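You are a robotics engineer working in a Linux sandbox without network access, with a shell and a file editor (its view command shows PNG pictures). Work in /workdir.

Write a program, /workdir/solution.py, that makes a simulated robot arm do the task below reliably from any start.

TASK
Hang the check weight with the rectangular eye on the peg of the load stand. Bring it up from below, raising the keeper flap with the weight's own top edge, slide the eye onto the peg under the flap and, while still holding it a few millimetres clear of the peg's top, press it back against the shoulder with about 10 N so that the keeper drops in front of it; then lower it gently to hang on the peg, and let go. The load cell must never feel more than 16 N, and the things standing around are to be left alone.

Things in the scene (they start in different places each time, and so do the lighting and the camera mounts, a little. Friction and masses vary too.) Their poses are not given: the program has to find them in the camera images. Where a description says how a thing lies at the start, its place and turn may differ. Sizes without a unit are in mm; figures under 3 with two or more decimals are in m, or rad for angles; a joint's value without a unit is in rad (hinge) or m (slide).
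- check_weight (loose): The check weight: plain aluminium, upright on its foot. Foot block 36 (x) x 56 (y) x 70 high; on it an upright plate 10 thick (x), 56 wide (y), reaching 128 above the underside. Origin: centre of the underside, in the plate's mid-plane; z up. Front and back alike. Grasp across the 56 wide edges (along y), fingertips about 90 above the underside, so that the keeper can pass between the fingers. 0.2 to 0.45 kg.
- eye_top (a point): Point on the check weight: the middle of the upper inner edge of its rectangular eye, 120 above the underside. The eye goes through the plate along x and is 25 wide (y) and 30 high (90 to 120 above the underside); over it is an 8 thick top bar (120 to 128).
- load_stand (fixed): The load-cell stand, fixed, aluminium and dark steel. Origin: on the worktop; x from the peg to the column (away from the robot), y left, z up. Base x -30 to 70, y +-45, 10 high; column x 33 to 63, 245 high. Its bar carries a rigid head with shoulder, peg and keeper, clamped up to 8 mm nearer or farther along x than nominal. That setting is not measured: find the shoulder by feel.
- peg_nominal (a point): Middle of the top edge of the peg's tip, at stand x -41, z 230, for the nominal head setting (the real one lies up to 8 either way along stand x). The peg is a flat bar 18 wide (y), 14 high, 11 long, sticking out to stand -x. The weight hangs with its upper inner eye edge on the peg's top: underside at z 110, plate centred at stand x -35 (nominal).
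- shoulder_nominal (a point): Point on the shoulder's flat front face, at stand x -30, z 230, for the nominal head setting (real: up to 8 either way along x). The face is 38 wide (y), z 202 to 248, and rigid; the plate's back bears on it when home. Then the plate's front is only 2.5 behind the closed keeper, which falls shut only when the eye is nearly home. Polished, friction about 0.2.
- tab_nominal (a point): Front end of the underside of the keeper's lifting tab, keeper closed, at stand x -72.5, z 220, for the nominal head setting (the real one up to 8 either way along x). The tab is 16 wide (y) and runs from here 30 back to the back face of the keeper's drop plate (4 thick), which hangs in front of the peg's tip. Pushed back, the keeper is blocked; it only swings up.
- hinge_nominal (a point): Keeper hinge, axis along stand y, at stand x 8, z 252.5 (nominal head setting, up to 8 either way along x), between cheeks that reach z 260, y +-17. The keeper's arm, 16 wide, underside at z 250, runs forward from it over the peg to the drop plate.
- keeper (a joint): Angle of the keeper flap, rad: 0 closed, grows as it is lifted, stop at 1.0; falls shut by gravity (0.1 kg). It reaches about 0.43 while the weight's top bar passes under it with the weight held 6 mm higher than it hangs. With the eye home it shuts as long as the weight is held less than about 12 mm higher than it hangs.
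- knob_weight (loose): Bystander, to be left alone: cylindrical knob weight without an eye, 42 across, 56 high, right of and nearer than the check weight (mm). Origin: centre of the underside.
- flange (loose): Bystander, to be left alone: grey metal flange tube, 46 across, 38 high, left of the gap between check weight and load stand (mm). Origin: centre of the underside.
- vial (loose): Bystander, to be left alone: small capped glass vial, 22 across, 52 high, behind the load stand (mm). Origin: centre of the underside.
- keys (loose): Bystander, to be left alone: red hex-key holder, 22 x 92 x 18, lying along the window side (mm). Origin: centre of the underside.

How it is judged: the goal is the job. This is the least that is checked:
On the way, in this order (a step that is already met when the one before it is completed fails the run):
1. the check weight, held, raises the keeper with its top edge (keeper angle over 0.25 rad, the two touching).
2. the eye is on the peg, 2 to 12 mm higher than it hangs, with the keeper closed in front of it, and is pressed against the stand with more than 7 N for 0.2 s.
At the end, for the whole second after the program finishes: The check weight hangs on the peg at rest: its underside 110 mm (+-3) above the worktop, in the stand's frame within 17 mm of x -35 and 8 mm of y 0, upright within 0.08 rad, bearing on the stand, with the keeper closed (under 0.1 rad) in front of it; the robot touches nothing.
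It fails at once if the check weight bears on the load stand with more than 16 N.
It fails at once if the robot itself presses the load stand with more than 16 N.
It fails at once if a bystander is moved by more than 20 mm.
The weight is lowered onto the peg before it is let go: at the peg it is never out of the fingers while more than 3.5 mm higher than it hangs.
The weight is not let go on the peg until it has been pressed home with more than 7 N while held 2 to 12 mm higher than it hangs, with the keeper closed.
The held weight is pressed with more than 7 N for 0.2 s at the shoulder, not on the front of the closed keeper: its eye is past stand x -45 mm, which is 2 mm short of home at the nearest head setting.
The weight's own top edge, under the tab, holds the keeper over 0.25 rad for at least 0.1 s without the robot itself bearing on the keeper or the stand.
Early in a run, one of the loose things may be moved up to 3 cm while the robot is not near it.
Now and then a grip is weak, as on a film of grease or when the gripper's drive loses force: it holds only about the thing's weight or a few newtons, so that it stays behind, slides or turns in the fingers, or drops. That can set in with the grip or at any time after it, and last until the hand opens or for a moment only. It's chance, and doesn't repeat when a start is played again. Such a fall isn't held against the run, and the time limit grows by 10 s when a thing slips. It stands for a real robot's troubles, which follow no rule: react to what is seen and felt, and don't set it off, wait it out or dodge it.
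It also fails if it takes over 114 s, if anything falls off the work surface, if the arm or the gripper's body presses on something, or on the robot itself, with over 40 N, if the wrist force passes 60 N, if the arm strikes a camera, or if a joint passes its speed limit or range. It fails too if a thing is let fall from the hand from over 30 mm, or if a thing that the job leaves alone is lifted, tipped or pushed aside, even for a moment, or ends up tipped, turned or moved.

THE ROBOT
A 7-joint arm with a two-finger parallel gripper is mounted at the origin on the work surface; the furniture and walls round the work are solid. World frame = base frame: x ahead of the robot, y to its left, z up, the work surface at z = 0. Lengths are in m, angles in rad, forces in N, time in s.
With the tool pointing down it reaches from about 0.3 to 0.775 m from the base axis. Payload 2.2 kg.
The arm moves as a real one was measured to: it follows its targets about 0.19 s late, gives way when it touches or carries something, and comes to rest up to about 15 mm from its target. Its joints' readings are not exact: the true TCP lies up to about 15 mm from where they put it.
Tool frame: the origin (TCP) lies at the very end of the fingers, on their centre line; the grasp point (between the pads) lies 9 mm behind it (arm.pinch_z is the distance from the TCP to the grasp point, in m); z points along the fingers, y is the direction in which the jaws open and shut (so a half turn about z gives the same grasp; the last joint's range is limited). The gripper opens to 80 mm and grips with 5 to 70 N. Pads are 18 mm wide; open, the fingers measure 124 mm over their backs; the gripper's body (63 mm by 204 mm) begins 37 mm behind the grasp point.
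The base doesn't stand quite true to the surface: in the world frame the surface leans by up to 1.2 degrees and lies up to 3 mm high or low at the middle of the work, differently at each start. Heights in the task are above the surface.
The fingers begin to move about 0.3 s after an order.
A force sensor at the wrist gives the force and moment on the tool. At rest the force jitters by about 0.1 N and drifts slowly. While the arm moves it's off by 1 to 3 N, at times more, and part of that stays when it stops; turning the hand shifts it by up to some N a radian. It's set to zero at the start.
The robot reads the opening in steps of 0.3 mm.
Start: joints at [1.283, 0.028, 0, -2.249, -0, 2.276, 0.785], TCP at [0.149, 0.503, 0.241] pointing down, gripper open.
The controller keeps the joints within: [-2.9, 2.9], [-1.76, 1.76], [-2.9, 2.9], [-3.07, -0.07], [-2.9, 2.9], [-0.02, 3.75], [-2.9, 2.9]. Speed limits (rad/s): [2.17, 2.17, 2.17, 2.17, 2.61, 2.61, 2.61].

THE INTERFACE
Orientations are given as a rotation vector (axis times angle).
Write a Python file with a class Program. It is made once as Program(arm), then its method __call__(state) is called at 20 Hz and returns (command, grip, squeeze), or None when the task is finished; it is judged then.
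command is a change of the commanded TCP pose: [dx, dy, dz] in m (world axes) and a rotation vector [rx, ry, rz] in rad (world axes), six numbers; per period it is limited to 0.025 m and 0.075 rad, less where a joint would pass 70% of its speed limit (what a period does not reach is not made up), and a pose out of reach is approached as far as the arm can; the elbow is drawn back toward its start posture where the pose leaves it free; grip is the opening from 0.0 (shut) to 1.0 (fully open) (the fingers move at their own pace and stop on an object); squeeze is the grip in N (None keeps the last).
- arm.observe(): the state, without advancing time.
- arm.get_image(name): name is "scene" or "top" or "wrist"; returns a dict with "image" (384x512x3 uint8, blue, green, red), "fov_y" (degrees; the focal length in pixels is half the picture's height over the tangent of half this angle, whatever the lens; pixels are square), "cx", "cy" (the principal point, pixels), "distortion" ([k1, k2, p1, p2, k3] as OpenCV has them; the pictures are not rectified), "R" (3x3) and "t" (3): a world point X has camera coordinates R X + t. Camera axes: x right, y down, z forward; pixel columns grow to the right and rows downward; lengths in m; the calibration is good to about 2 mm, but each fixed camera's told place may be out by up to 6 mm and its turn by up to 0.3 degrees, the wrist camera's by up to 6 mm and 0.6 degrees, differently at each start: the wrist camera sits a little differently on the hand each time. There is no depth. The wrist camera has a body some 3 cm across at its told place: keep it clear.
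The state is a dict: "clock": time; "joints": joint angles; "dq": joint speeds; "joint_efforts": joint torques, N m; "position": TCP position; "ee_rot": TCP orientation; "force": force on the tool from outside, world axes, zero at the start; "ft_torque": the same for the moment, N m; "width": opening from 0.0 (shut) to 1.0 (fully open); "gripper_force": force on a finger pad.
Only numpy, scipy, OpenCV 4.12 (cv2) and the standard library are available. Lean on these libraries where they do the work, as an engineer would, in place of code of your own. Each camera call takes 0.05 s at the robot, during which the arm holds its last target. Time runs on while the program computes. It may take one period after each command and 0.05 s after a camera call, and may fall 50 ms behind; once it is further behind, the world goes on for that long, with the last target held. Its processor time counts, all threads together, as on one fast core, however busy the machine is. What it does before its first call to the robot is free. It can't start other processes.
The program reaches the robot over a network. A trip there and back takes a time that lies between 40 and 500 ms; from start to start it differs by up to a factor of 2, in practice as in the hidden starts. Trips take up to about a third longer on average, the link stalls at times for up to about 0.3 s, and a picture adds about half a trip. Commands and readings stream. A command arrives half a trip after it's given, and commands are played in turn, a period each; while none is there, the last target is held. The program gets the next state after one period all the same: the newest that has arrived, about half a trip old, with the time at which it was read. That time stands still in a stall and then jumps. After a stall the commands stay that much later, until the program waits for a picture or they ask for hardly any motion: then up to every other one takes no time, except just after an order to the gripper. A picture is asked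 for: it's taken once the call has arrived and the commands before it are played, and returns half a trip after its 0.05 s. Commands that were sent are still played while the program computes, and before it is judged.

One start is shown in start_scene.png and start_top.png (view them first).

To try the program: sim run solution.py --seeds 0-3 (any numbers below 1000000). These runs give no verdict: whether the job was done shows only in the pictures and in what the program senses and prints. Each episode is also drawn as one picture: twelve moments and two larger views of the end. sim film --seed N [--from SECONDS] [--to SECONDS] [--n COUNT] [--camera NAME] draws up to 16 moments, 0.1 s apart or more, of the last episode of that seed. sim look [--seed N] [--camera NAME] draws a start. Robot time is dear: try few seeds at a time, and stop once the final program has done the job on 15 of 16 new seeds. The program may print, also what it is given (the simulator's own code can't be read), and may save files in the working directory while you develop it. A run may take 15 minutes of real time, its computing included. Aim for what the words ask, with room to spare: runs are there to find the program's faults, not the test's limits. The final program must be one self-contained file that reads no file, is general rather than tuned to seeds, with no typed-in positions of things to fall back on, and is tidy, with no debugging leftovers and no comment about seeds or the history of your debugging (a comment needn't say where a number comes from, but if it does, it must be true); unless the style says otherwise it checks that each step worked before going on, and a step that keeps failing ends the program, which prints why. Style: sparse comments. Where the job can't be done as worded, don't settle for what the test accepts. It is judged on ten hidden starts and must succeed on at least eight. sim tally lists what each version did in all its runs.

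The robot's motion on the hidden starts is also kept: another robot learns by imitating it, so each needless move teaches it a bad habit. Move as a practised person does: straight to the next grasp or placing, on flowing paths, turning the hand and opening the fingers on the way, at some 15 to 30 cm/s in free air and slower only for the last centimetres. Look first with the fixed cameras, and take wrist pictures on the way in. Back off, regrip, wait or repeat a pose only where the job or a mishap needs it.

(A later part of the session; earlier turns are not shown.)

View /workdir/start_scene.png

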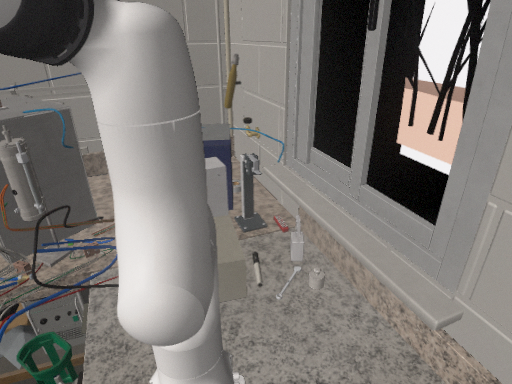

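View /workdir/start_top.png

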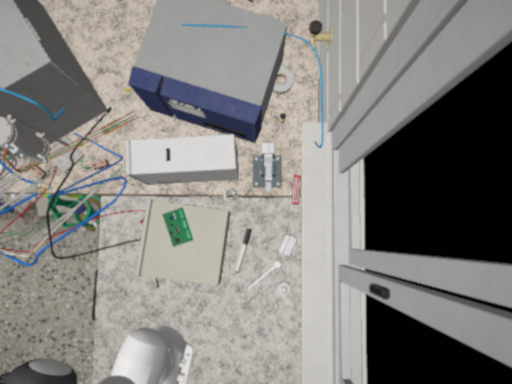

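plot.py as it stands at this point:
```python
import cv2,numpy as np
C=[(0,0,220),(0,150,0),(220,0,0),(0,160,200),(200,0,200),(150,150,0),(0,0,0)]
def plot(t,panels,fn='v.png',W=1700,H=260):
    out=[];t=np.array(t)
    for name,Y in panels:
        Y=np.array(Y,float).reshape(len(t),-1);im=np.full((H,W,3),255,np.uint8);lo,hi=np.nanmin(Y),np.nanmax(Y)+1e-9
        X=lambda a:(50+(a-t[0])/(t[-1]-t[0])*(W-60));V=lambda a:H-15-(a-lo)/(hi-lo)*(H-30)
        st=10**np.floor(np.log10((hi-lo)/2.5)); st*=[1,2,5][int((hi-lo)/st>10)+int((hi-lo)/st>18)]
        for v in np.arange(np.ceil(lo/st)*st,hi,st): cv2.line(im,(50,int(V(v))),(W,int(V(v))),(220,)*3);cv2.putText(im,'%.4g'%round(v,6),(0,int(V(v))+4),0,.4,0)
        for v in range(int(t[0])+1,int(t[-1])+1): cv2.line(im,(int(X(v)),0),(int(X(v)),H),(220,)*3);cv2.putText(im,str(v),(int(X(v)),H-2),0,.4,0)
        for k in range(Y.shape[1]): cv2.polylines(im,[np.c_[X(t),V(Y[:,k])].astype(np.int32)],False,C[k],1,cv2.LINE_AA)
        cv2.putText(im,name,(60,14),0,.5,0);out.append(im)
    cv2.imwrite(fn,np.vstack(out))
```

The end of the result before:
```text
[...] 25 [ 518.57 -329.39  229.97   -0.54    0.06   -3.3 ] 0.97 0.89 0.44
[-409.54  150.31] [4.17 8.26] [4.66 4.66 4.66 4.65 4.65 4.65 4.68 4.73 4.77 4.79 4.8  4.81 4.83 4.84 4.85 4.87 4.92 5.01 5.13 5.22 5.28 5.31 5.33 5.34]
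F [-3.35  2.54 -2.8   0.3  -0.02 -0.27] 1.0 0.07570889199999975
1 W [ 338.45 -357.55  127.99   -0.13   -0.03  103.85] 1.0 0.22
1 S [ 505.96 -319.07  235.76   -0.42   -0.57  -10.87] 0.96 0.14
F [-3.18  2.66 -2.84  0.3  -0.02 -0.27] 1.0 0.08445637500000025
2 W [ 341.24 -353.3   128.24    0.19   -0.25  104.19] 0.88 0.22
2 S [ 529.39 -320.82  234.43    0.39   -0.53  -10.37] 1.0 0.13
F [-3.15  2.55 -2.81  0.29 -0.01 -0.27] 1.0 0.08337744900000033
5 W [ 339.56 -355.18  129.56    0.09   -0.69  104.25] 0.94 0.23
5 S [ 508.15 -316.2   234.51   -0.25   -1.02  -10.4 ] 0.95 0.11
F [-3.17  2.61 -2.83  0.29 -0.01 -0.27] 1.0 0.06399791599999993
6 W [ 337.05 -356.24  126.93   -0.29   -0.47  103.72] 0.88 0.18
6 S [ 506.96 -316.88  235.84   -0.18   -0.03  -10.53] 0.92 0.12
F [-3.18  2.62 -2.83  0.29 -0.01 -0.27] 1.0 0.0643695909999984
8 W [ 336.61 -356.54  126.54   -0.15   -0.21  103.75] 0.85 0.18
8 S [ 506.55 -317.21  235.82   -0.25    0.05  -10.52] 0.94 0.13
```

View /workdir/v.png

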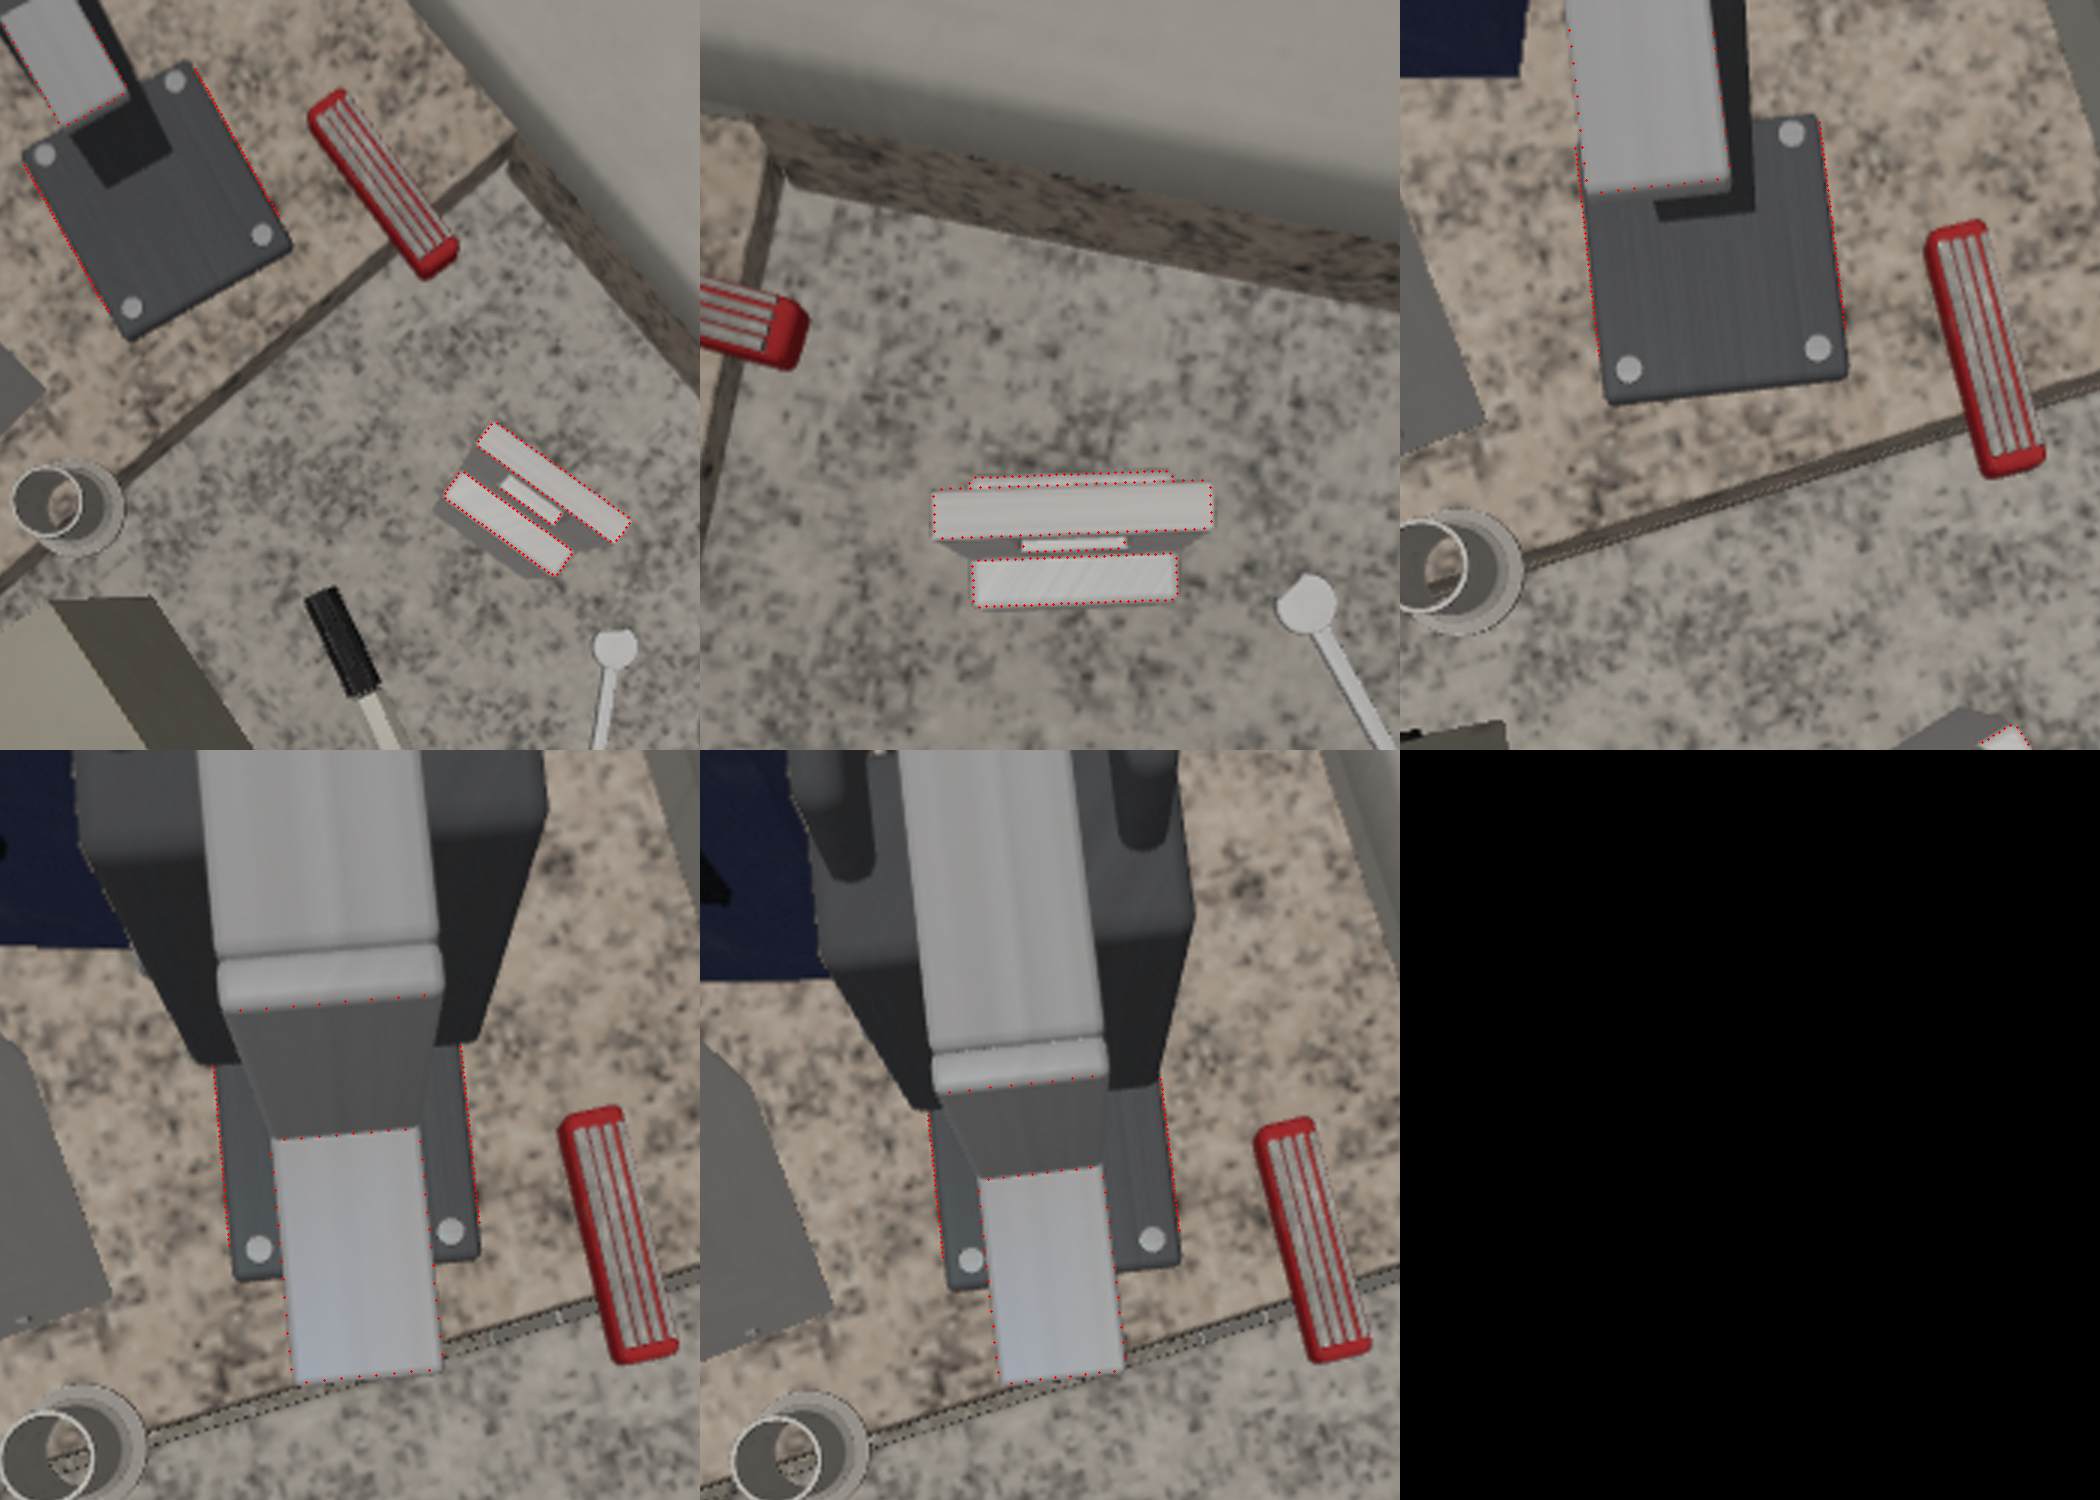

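```bash
cd /workdir; cat > parts/c_arm.py <<'E'
# ---------------------------------------------------------------- arm

LINKS = [(0, 0.333, 0), (0, 0, -1), (0, 0.316, 1), (0.0825, 0, 1), (-0.0825, 0.384, -1), (0, 0, 1), (0.088, 0, 1)]
FLANGE, TOOL = 0.107, 0.2192
JOINT_STEP = 0.62 * DT * np.array([2.17] * 4 + [2.61] * 3)
ELBOW_PULL = np.array([0] + [0.032] * 6)
JOINT_STIFFNESS = np.diag([40, 30, 50, 25, 35, 25, 10.0])
FLANGE_STIFFNESS = np.diag([400, 400, 400, 15, 15, 15.0])
FRICTION = np.array([0.85, 0.72, 0.38, 0.78, 0.76, 0.68, 0.29])
LAG = (0.35, 0.65)
DOWN = Rotation.from_rotvec([np.pi, 0, 0])


def jacobians(q):
    """Jacobians of the TCP and of the flange."""
    T, axes, origins = np.eye(4), [], []
    for (a, d, s), angle in zip(LINKS, q):
        c, cos, sin = 1 - abs(s), np.cos(angle), np.sin(angle)
        T = T @ [[cos, -sin, 0, a], [sin * c, cos * c, -s, -s * d], [sin * s, cos * s, c, c * d], [0, 0, 0, 1]]
        axes.append(T[:3, 2])
        origins.append(T[:3, 3])
    return [np.c_[np.cross(axes, origins[-1] + length * axes[-1] - origins), axes].T for length in (TOOL, FLANGE)]


def curve(poses, count):
    """Rows of position, yaw, pitch and roll along a spline that rounds the corners at the inner poses."""
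    rows = [np.r_[T[:3, 3], (Rotation.from_matrix(T[:3, :3]) * DOWN).as_euler("ZYX")] for T in poses]
    degree = min(2, len(rows) - 1)
    knots = np.r_[[0] * degree, np.linspace(0, 1, len(rows) - degree + 1), [1] * degree]
    return BSpline(knots, rows, degree)(np.linspace(0, 1, count))


def row_pose(row):
    return pose(row[:3], (Rotation.from_euler("ZYX", row[3:]) * DOWN).as_rotvec())


def trajectory(poses, speed, landing):
    """One pose per period, from rest to rest, no faster than `landing` over the last 15 mm."""
    rows = curve(poses, 200)
    steps = np.diff(rows, axis=0)
    ds = np.hypot(np.linalg.norm(steps[:, :3], axis=1), speed * np.linalg.norm(steps[:, 3:], axis=1)) + 1e-9
    s = np.r_[0, np.cumsum(ds)]
    left = s[-1] - s
    v = np.sqrt(np.min([s, 0.6 * left, landing ** 2 + 0.6 * np.maximum(left - 15 * MM, 0)], axis=0)).clip(0, speed)
    t = np.r_[0, np.cumsum(2 * ds / (v[1:] + v[:-1]))]
    for now in np.arange(DT, t[-1] + DT, DT):
        yield row_pose([np.interp(now, t, column) for column in rows.T])


class Servo:
    """Makes the soft, sticky arm follow a pose by leaning its target against friction and known loads."""

    def __init__(self, state):
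        self.posture = state["joints"]
        self.wanted = self.goal = self.target = pose(state["position"], state["ee_rot"])
        self.history = deque([(state["clock"], self.wanted)], maxlen=24)
        self.sense = np.zeros(7)
        self.trim = np.zeros(6)
        self.error = np.zeros(6)
        self.push = np.zeros(3)
        self.free = np.eye(6)

    def follow_error(self, state):
        """How far the arm is off the path, allowing for an uncertain lag."""
        actual = pose(state["position"], state["ee_rot"])
        times = [t for t, _ in self.history]
        last, first = np.maximum(np.searchsorted(times, state["clock"] - np.array(LAG)) - 1, 0)
        errors = np.array([difference(self.history[i][1], actual) for i in range(first, last + 1)])
        sweep = np.linalg.norm((errors[-1] - errors[0]) * [1, 1, 1, 0.2, 0.2, 0.2])
        return min(errors, key=lambda e: np.linalg.norm(e * [1, 1, 1, 0.1, 0.1, 0.1])), sweep

    def command(self, state):
        self.error, sweep = self.follow_error(state)
        self.history.append((state["clock"], self.wanted))
        limit = np.array([0.012] * 3 + [0.05] * 3)
        gain = 0.9 / (1 + (sweep / 0.015) ** 2)
        self.trim = np.clip(self.trim + gain * DT * self.free @ self.error, -limit, limit)
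        goal = displaced(self.wanted, self.trim)

        J, flange = jacobians(state["joints"])
        inverse = np.linalg.pinv(J)
        drift = (np.eye(7) - inverse @ J) @ (ELBOW_PULL * (self.posture - state["joints"]))
        turn = inverse @ difference(goal, self.goal) + drift
        self.goal = goal
        self.sense = np.clip(self.sense + np.clip(turn / 0.002, -0.4, 0.4), -1, 1)
        torque = FRICTION * self.sense + J[:3].T @ self.push
        lean = J @ np.linalg.solve(JOINT_STIFFNESS + flange.T @ FLANGE_STIFFNESS @ flange, torque)

        step = difference(displaced(goal, lean), self.target)
        step /= max(1, np.max(abs(inverse @ step) / np.maximum(JOINT_STEP - abs(drift), 0.02)),
                    np.linalg.norm(step[:3]) / 0.024, np.linalg.norm(step[3:]) / 0.07)
        self.target = displaced(self.target, step)
        return step


E
echo >> parts/b_vis.py; echo >> parts/b_vis.py
cat > parts/ex3.py <<'E'
import pickle
np.set_printoptions(precision=2,suppress=True,linewidth=150)
def hand(p,yaw,tilt): return row_pose(np.r_[p,np.radians([yaw,-tilt,0])])
class Program:
    def __init__(s,arm): s.arm=arm;s.g=None;s.log=[];s.grip=1;s.pics=[]
    def __call__(s,st):
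        s.st=st
        if s.g is None: s.sv=Servo(st);s.g=s.run()
        try: next(s.g)
        except StopIteration:
            pickle.dump((s.log,s.pics),open('d/ex3.pkl','wb'));return None
        c=s.sv.command(st);s.log.append((st,s.sv.wanted,s.sv.target,s.sv.error,s.sv.trim,s.sv.sense));return c,s.grip,40
    def go(s,*P,speed=.28,landing=.05,wait=20):
        for s.sv.wanted in trajectory([s.sv.wanted,*P],speed,landing): yield
        for _ in range(wait): yield
        print('go',s.st['clock'],s.sv.error*1e3)
    def touch(s,n):
        f=s.st['force'][2];T=s.sv.wanted;s.sv.free=np.diag([1,1,0,1,1,1.])
        for i in range(100):
            s.sv.wanted=raised(s.sv.wanted,-.5);yield
            if s.st['force'][2]-f>2.5:break
        print(n,i,s.st['position']*1e3,np.degrees(curve([pose(s.st['position'],s.st['ee_rot'])]*2,2)[0,3:]));s.pic('scene');s.sv.free=np.eye(6)
        yield from s.go(raised(T,10),wait=0)
    def pic(s,n='wrist'):
        s.pics.append((n,s.arm.get_image(n),s.arm.observe()));return Picture(s.pics[-1][1])
    def run(s):
        yield from s.go(hand([.48,.15,.38],15,10),hand([.33,-.28,.30],-76,20),hand([.335,-.335,.16],-76,20))
        p=s.pic();H=pose(s.st['position'],s.st['ee_rot'])
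        T,q=FINGERTIPS.find(p,[H@shift(z=z) for z in (-7,-2,3)],11,1,(5,5,5,.3,.3,.3));p.camera=H@between(T,p.camera)
        W,q=WEIGHT.find(p,[pose((.34,-.345,.128),(0,0,-1.326))],30,2,(10,10,10,1.5,1.5,5));print(W[:3,3]*1e3,q)
        s.grip=0
        yield from s.go(hand(W[:3,3]+[0,0,.012],-76,0));yield from s.touch('weight')
        yield from s.go(hand([.34,-.36,.2],-76,0),hand([.34,-.42,.17],-85,10));yield from s.touch('sill tip')
        yield from s.go(hand([.40,-.34,.24],-60,10),hand([.43,-.33,.22],0,22),hand([.43,-.335,.135],0,22));yield from s.touch('palm22')
        yield from s.go(hand([.43,-.335,.128],0,10));yield from s.touch('palm10')
E
cat parts/{a_geom,b_vis,c_arm,ex3}.py > ex3.py; sim run ex3.py --seeds 0; cat > pl.py <<'E'
import pickle,sys,numpy as np
from plot import plot
l=pickle.load(open(sys.argv[1],'rb'))[0]
if len(sys.argv)>2: l=[x for x in l if float(sys.argv[2])<x[0]['clock']<float(sys.argv[3])]
g=lambda k:np.array([x[0][k] for x in l]);h=lambda k:np.array([x[k] for x in l])
P=g('position');t=g('clock')
plot(t,[('err',np.clip(h(3)[:,:3]*1e3,-6,6)),('rot err',np.clip(h(3)[:,3:]*1e3,-30,30)),('trim',h(4)[:,:3]*1e3),('sense',h(5)),('F',g('force')),('speed',np.r_[0,np.linalg.norm(np.diff(P,axis=0),axis=1)/np.maximum(np.diff(t),.02)]),('grip',np.c_[g('width')*80,g('gripper_force')])],H=190)
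E
python3 pl.py d/ex3.pkl
```

View /workdir/v.png

```text
seed 0: ran (28.33 s, 0.07 s of it while the program computed)
  peaks (forces smoothed over 0.04 s; joint_speed as a share of its limit): {'wrist_N': 6.85, 'joint_speed': 0.66}
  printed:
    go 6.3417 [ 0.02  1.75  0.57 -1.11 -4.34 -3.7 ]
    [ 336.41 -334.42  128.68] 0.993421052631579
    go 9.0083 [-1.25 -0.89  0.4   4.02  4.22 -1.62]
    weight 23 [ 336.1  -333.82  133.61] [-75.97   0.16  -0.03]
    go 11.2167 [-0.4   0.61 -0.19  0.01  1.37  0.29]
    go 13.575 [ 0.36 -0.18  0.92 -3.94  0.57 -1.08]
    sill tip 19 [ 340.64 -420.18  164.55] [-85.31  -9.83   0.25]
    go 15.5083 [-0.75  0.2   0.47 -2.24  5.45  4.93]
    go 19.25 [ 0.63  1.8   0.45  7.3  -4.92 -2.01]
    palm22 32 [ 430.12 -335.44  126.9 ] [ -0.16 -21.96  -0.39]
    go 21.9917 [-0.98  0.59  0.47  6.86  4.    7.37]
    go 23.9417 [ 0.75  1.66  2.72 -2.48  1.88  0.19]
    palm10 32 [ 429.1  -336.81  121.09] [-0.09 -9.88 -0.36]
    go 26.8083 [-0.72  0.9  -0.37  9.95  2.84  0.53]
seed 0 drawn, picture: /workdir/pics/film_29_0.png
1 run
```

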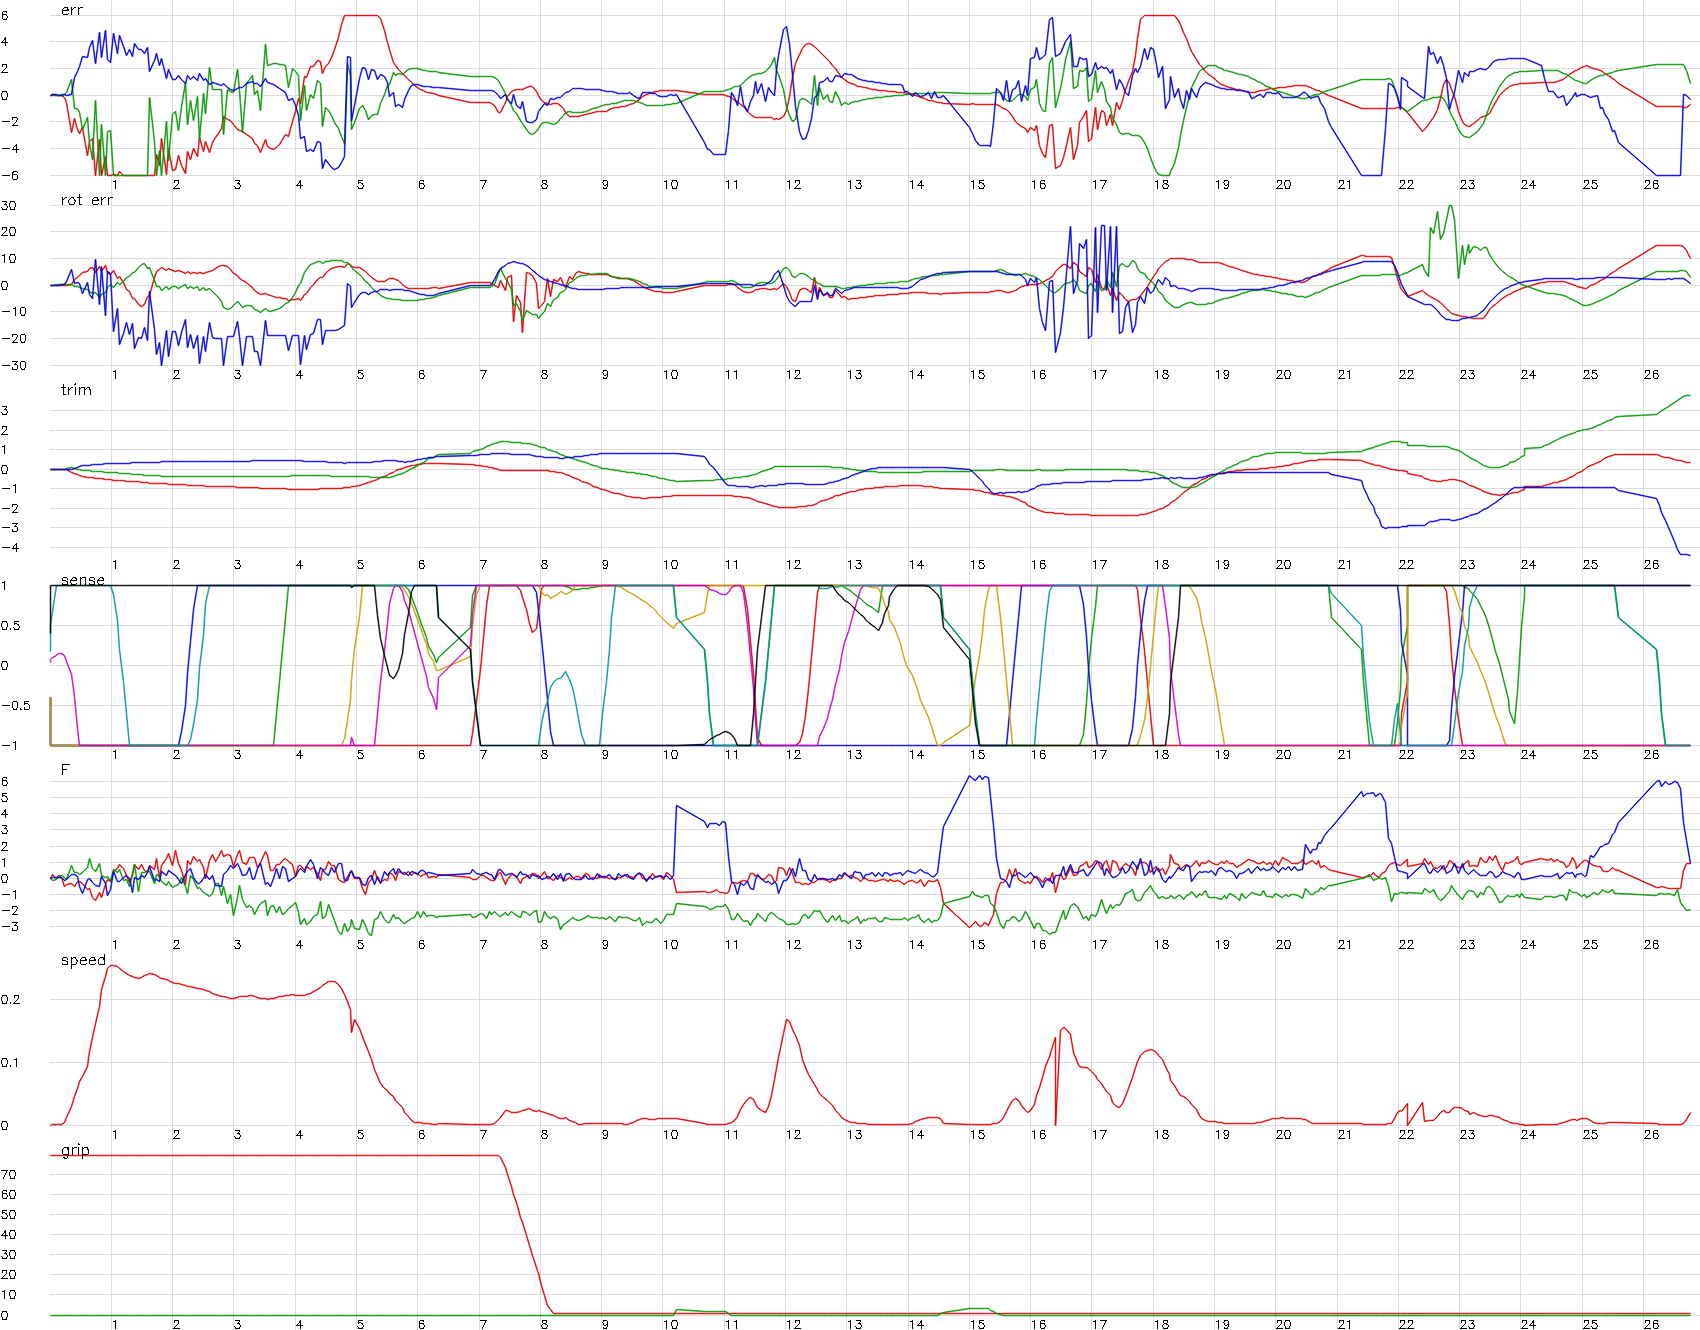

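```bash
cd /workdir; cat > off.py <<'E'
import sys,numpy as np,kin
from multiprocessing import Pool
src=open('parts/a_geom.py').read()+open('parts/c_arm.py').read()
mass=[4.97,.647,3.229,3.588,1.226,1.667,1.85];com=[[0,0,0],[-.003,-.0287,.0035],[.0275,.039,-.0665],[-.053,.104,.0275],[-.012,.041,-.038],[.06,-.014,-.0105],[0,0,.13]]
def Mq(q):
    F=kin.fk(q,frames=True);M=np.eye(7)*.12
    for k in range(7):
        J=np.cross(F[:,:3,2],F[k,:3,3]+F[k,:3,:3]@com[k]-F[:,:3,3]).T*(np.arange(7)<=k);M+=mass[k]*J.T@J
    return M
def trial(a):
    gain,eps,fs,sw=a;g={};exec(src.replace('gain = 0.9',f'gain = {gain}').replace('turn / 0.002',f'turn / {eps}').replace('sweep / 0.015',f'sweep / {sw}'),g);g['FRICTION']*=fs;out=[]
    for seed in range(8):
        r=np.random.default_rng(seed);q=np.array([-.5,-.01,-.17,-2.53,.39,2.85,.1])+r.normal(0,.06,7);qt=q.copy();v=np.zeros(7);q0=np.array([1.283,.028,0,-2.249,0,2.276,.785])
        f=np.array([1.05,.85,.38,.9,.88,.78,.33])*r.uniform(.9,1.1,7);bias=r.normal(0,1,7)*[.1,.6,.1,.5,.05,.05,.02];d=r.integers(5,9)
        def st(t): p,R,J=kin.fk(q);return dict(clock=t,joints=q.copy(),position=p,ee_rot=kin.Ro.from_matrix(R).as_rotvec())
        S=[st(0)]*d;sv=g['Servo'](S[0]);sv.posture=q0;T=sv.wanted;sh=g['shift'];M=Mq(q);plan=[];marks=[]
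        for P,sp in(([sh(0,0,0),sh(0,0,40),sh(30,20,40)],.2),([sh(30,20,40),sh(55,24,42),sh(65,24,75)],.05),([sh(65,24,75),sh(70,23,75),sh(85,23,75)],.02)):
            plan+=list(g['trajectory']([x@T for x in P],sp,.04));marks.append(len(plan));plan+=[plan[-1]]*(22 if len(marks)<3 else 60)
        E=[]
        for i,W in enumerate(plan):
            sv.wanted=W;c=sv.command(S[-d]);E.append(np.linalg.norm(sv.error[:3])*1e3);J=kin.fk(qt)[2];Ji=np.linalg.pinv(J);qt=qt+Ji@c+(np.eye(7)-Ji@J)@(g['ELBOW_PULL']*(q0-qt))
            Jf=kin.fk(q,.107)[2];K=g['JOINT_STIFFNESS']+Jf.T@g['FLANGE_STIFFNESS']@Jf;D=np.diag([4,6,5,5,3,2,1])+Jf.T@np.diag([37]*3+[2]*3)@Jf;h=.0125;A=M/h+D
            for _ in range(4):
                b=M@v/h+K@(qt-q)+bias
                for _ in range(12):
                    for j in range(7): u=b[j]-A[j]@v+A[j,j]*v[j];v[j]=np.sign(u)*max(abs(u)-f[j],0)/A[j,j]
                q=q+h*v
            S.append(st((i+1)*.05))
        E=np.array(E);out.append([E[marks[0]+20],E[marks[1]+10],E[marks[1]+20],E[marks[2]-12:marks[2]+8].max(),E[-30:].max()])
    return a,np.mean(out,0).round(2),np.max(out,0).round(2)
with Pool(4) as p:
    for x in p.map(trial,[(g,e,f,.015) for g in (.9,1.5,2.2) for e in (.002,.0007) for f in (1,1.12)]): print(*x)
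E
OPENBLAS_NUM_THREADS=1 python3 off.py
python3 - <<'E'
s=open('parts/ex3.py').read().split("    def run(s):")[0].replace("s.pic('scene')","s.meas()").replace("'d/ex3.pkl'","'d/ex4_%d.pkl'%(s.W[0,3]*1e3)")
s+='''    def meas(s,r=6):
        p=s.pic();st=s.arm.observe();H=pose(st['position'],st['ee_rot'])
        if r>6:
            T,q=FINGERTIPS.find(p,[H@shift(z=z) for z in (-7,-2,3)],11,1,(5,5,5,.3,.3,.3));s.C=between(T,p.camera);print(s.C[:3,3]*1e3)
        p.camera=H@s.C
        s.W,q=WEIGHT.find(p,[s.W],r,2,(10,10,10,1.5,1.5,5),[(H,finger_boxes(80*st['width']))]);print('W',s.W[:3,3]*1e3,q,'tcp in W',between(s.W,H)[:3,3]*1e3)
    def run(s):
        p=s.pic('top');S,_=stand_from_above(p);s.W,_=weight_from_above(p,S)
        if s.W[0,0]<0: s.W=s.W@pose(rotvec=(0,0,np.pi))
        y=np.degrees(heading(s.W));G=lambda x,z,t=10:s.W@hand([x*MM,0,z*MM],0,t)
        yield from s.go(hand([.48,.15,.38],15,10),G(-50,170),G(-25,70));s.meas(45)
        s.grip=.4
        yield from s.go(G(8,12));s.meas();yield from s.touch('weight')
        s.grip=1
        yield from s.go(G(0,10));yield from s.go(G(1,-8));s.meas();s.grip=0
        for i in range(25): yield
        s.meas()
'''
open('parts/ex4.py','w').write(s)
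E
cat parts/{a_geom,b_vis,c_arm,ex4}.py > ex4.py; sim run ex4.py --seeds 3;sim run ex4.py --seeds 7
```

```text
(0.9, 0.002, 1, 0.015) [2.66 1.67 1.54 1.39 0.88] [4.1  2.76 2.89 1.88 1.49]
(0.9, 0.002, 1.12, 0.015) [2.65 1.54 1.31 1.47 0.93] [3.9  2.82 2.82 2.3  1.81]
(0.9, 0.0007, 1, 0.015) [2.69 1.69 1.49 2.   0.8 ] [4.14 3.32 2.75 3.46 1.3 ]
(0.9, 0.0007, 1.12, 0.015) [2.43 1.52 1.23 2.02 0.93] [3.84 3.13 3.12 3.91 1.27]
(1.5, 0.002, 1, 0.015) [1.99 1.63 1.4  1.79 0.76] [2.98 2.51 2.22 2.63 1.81]
(1.5, 0.002, 1.12, 0.015) [2.   1.6  1.37 1.52 0.96] [2.97 2.36 2.11 2.2  1.91]
(1.5, 0.0007, 1, 0.015) [2.11 1.65 1.56 2.36 0.76] [2.85 2.86 2.36 3.65 1.53]
(1.5, 0.0007, 1.12, 0.015) [2.13 1.53 1.29 2.24 1.01] [3.16 2.66 2.19 4.07 1.33]
(2.2, 0.002, 1, 0.015) [1.65 1.63 1.33 2.03 0.96] [1.99 2.56 2.26 2.65 1.8 ]
(2.2, 0.002, 1.12, 0.015) [1.76 1.74 1.33 1.69 1.4 ] [2.36 2.71 2.25 2.94 2.58]
(2.2, 0.0007, 1, 0.015) [1.81 1.91 1.56 2.32 0.98] [3.2  2.77 2.5  4.19 1.62]
(2.2, 0.0007, 1.12, 0.015) [1.91 1.84 1.68 2.04 1.32] [3.54 2.9  2.75 3.43 2.65]
seed 3: ran (17.83 s, 0.22 s of it while the program computed)
  peaks (forces smoothed over 0.04 s; joint_speed as a share of its limit): {'wrist_N': 6.73, 'joint_speed': 0.23}
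  printed:
    go 6.2 [-0.57  2.72 -0.16  9.11  0.69  0.53]
    [ 68.2    0.68 -89.56]
    W [ 424.12 -292.22  116.54] 0.8715083798882681 tcp in W [-41.74  -3.75  82.83]
    go 8.8917 [-0.96  1.2  -1.43 -1.2  -0.59 -3.21]
    W [ 426.09 -292.18  125.3 ] 0.8367346938775511 tcp in W [ 7.29 -1.51  4.65]
    weight 15 [ 432.44 -296.15  129.89] [-21.13 -11.56  -0.1 ]
    W [ 427.04 -292.47  126.01] 0.8095238095238095 tcp in W [ 6.84 -1.48  3.7 ]
    go 11.275 [-1.55  1.25 -4.1   4.79 10.04 -0.06]
    go 12.5583 [ 0.36 -0.27  4.97 -1.87 -4.31  0.16]
    go 14.075 [ 0.99 -0.3  -1.11 -1.83 -3.32  1.83]
    W [ 425.04 -291.54  125.41] 0.8950276243093923 tcp in W [ 2.64 -0.19 -6.07]
    W [ 424.18 -291.45  123.64] 0.9239766081871345 tcp in W [ 3.89 -0.01 -4.8 ]
seed 3 drawn, picture: /workdir/pics/film_30_3.png
1 run
seed 7: ran (19.77 s, 0.3 s of it while the program computed)
  peaks (forces smoothed over 0.04 s; joint_speed as a share of its limit): {'wrist_N': 6.07, 'joint_speed': 0.24}
  printed:
    go 6.225 [ 0.82  1.58  1.87  6.43 -2.6   1.41]
    [ 68.73   2.72 -90.63]
    W [ 376.3  -300.81  130.12] 1.0 tcp in W [-4.34  9.05 68.05]
    go 9.0333 [-1.09  1.7   0.42 -0.98 -2.95  2.49]
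    W [ 377.34 -299.67  130.31] 0.8639455782312925 tcp in W [ 7.06 -2.09 10.13]
    weight 33 [ 383.7  -298.19  133.07] [ 16.76 -10.12  -0.38]
    W [ 378.23 -299.8   129.81] 0.8707482993197279 tcp in W [ 6.32 -0.29  3.15]
    go 12.8167 [-0.44 -0.26  1.34  1.71  5.98  3.78]
    go 14.275 [ 1.17  0.    2.27 -0.79 -5.24 -2.58]
    go 15.7667 [ 0.93 -0.57  1.41  0.75 -1.42 -0.21]
    W [ 377.75 -299.49  129.74] 0.9281767955801105 tcp in W [ 0.61  0.41 -9.32]
    W [ 377.35 -299.16  129.36] 0.9235294117647059 tcp in W [ 1.06 -0.13 -8.83]
seed 7 drawn, picture: /workdir/pics/film_31_7.png
1 run
```

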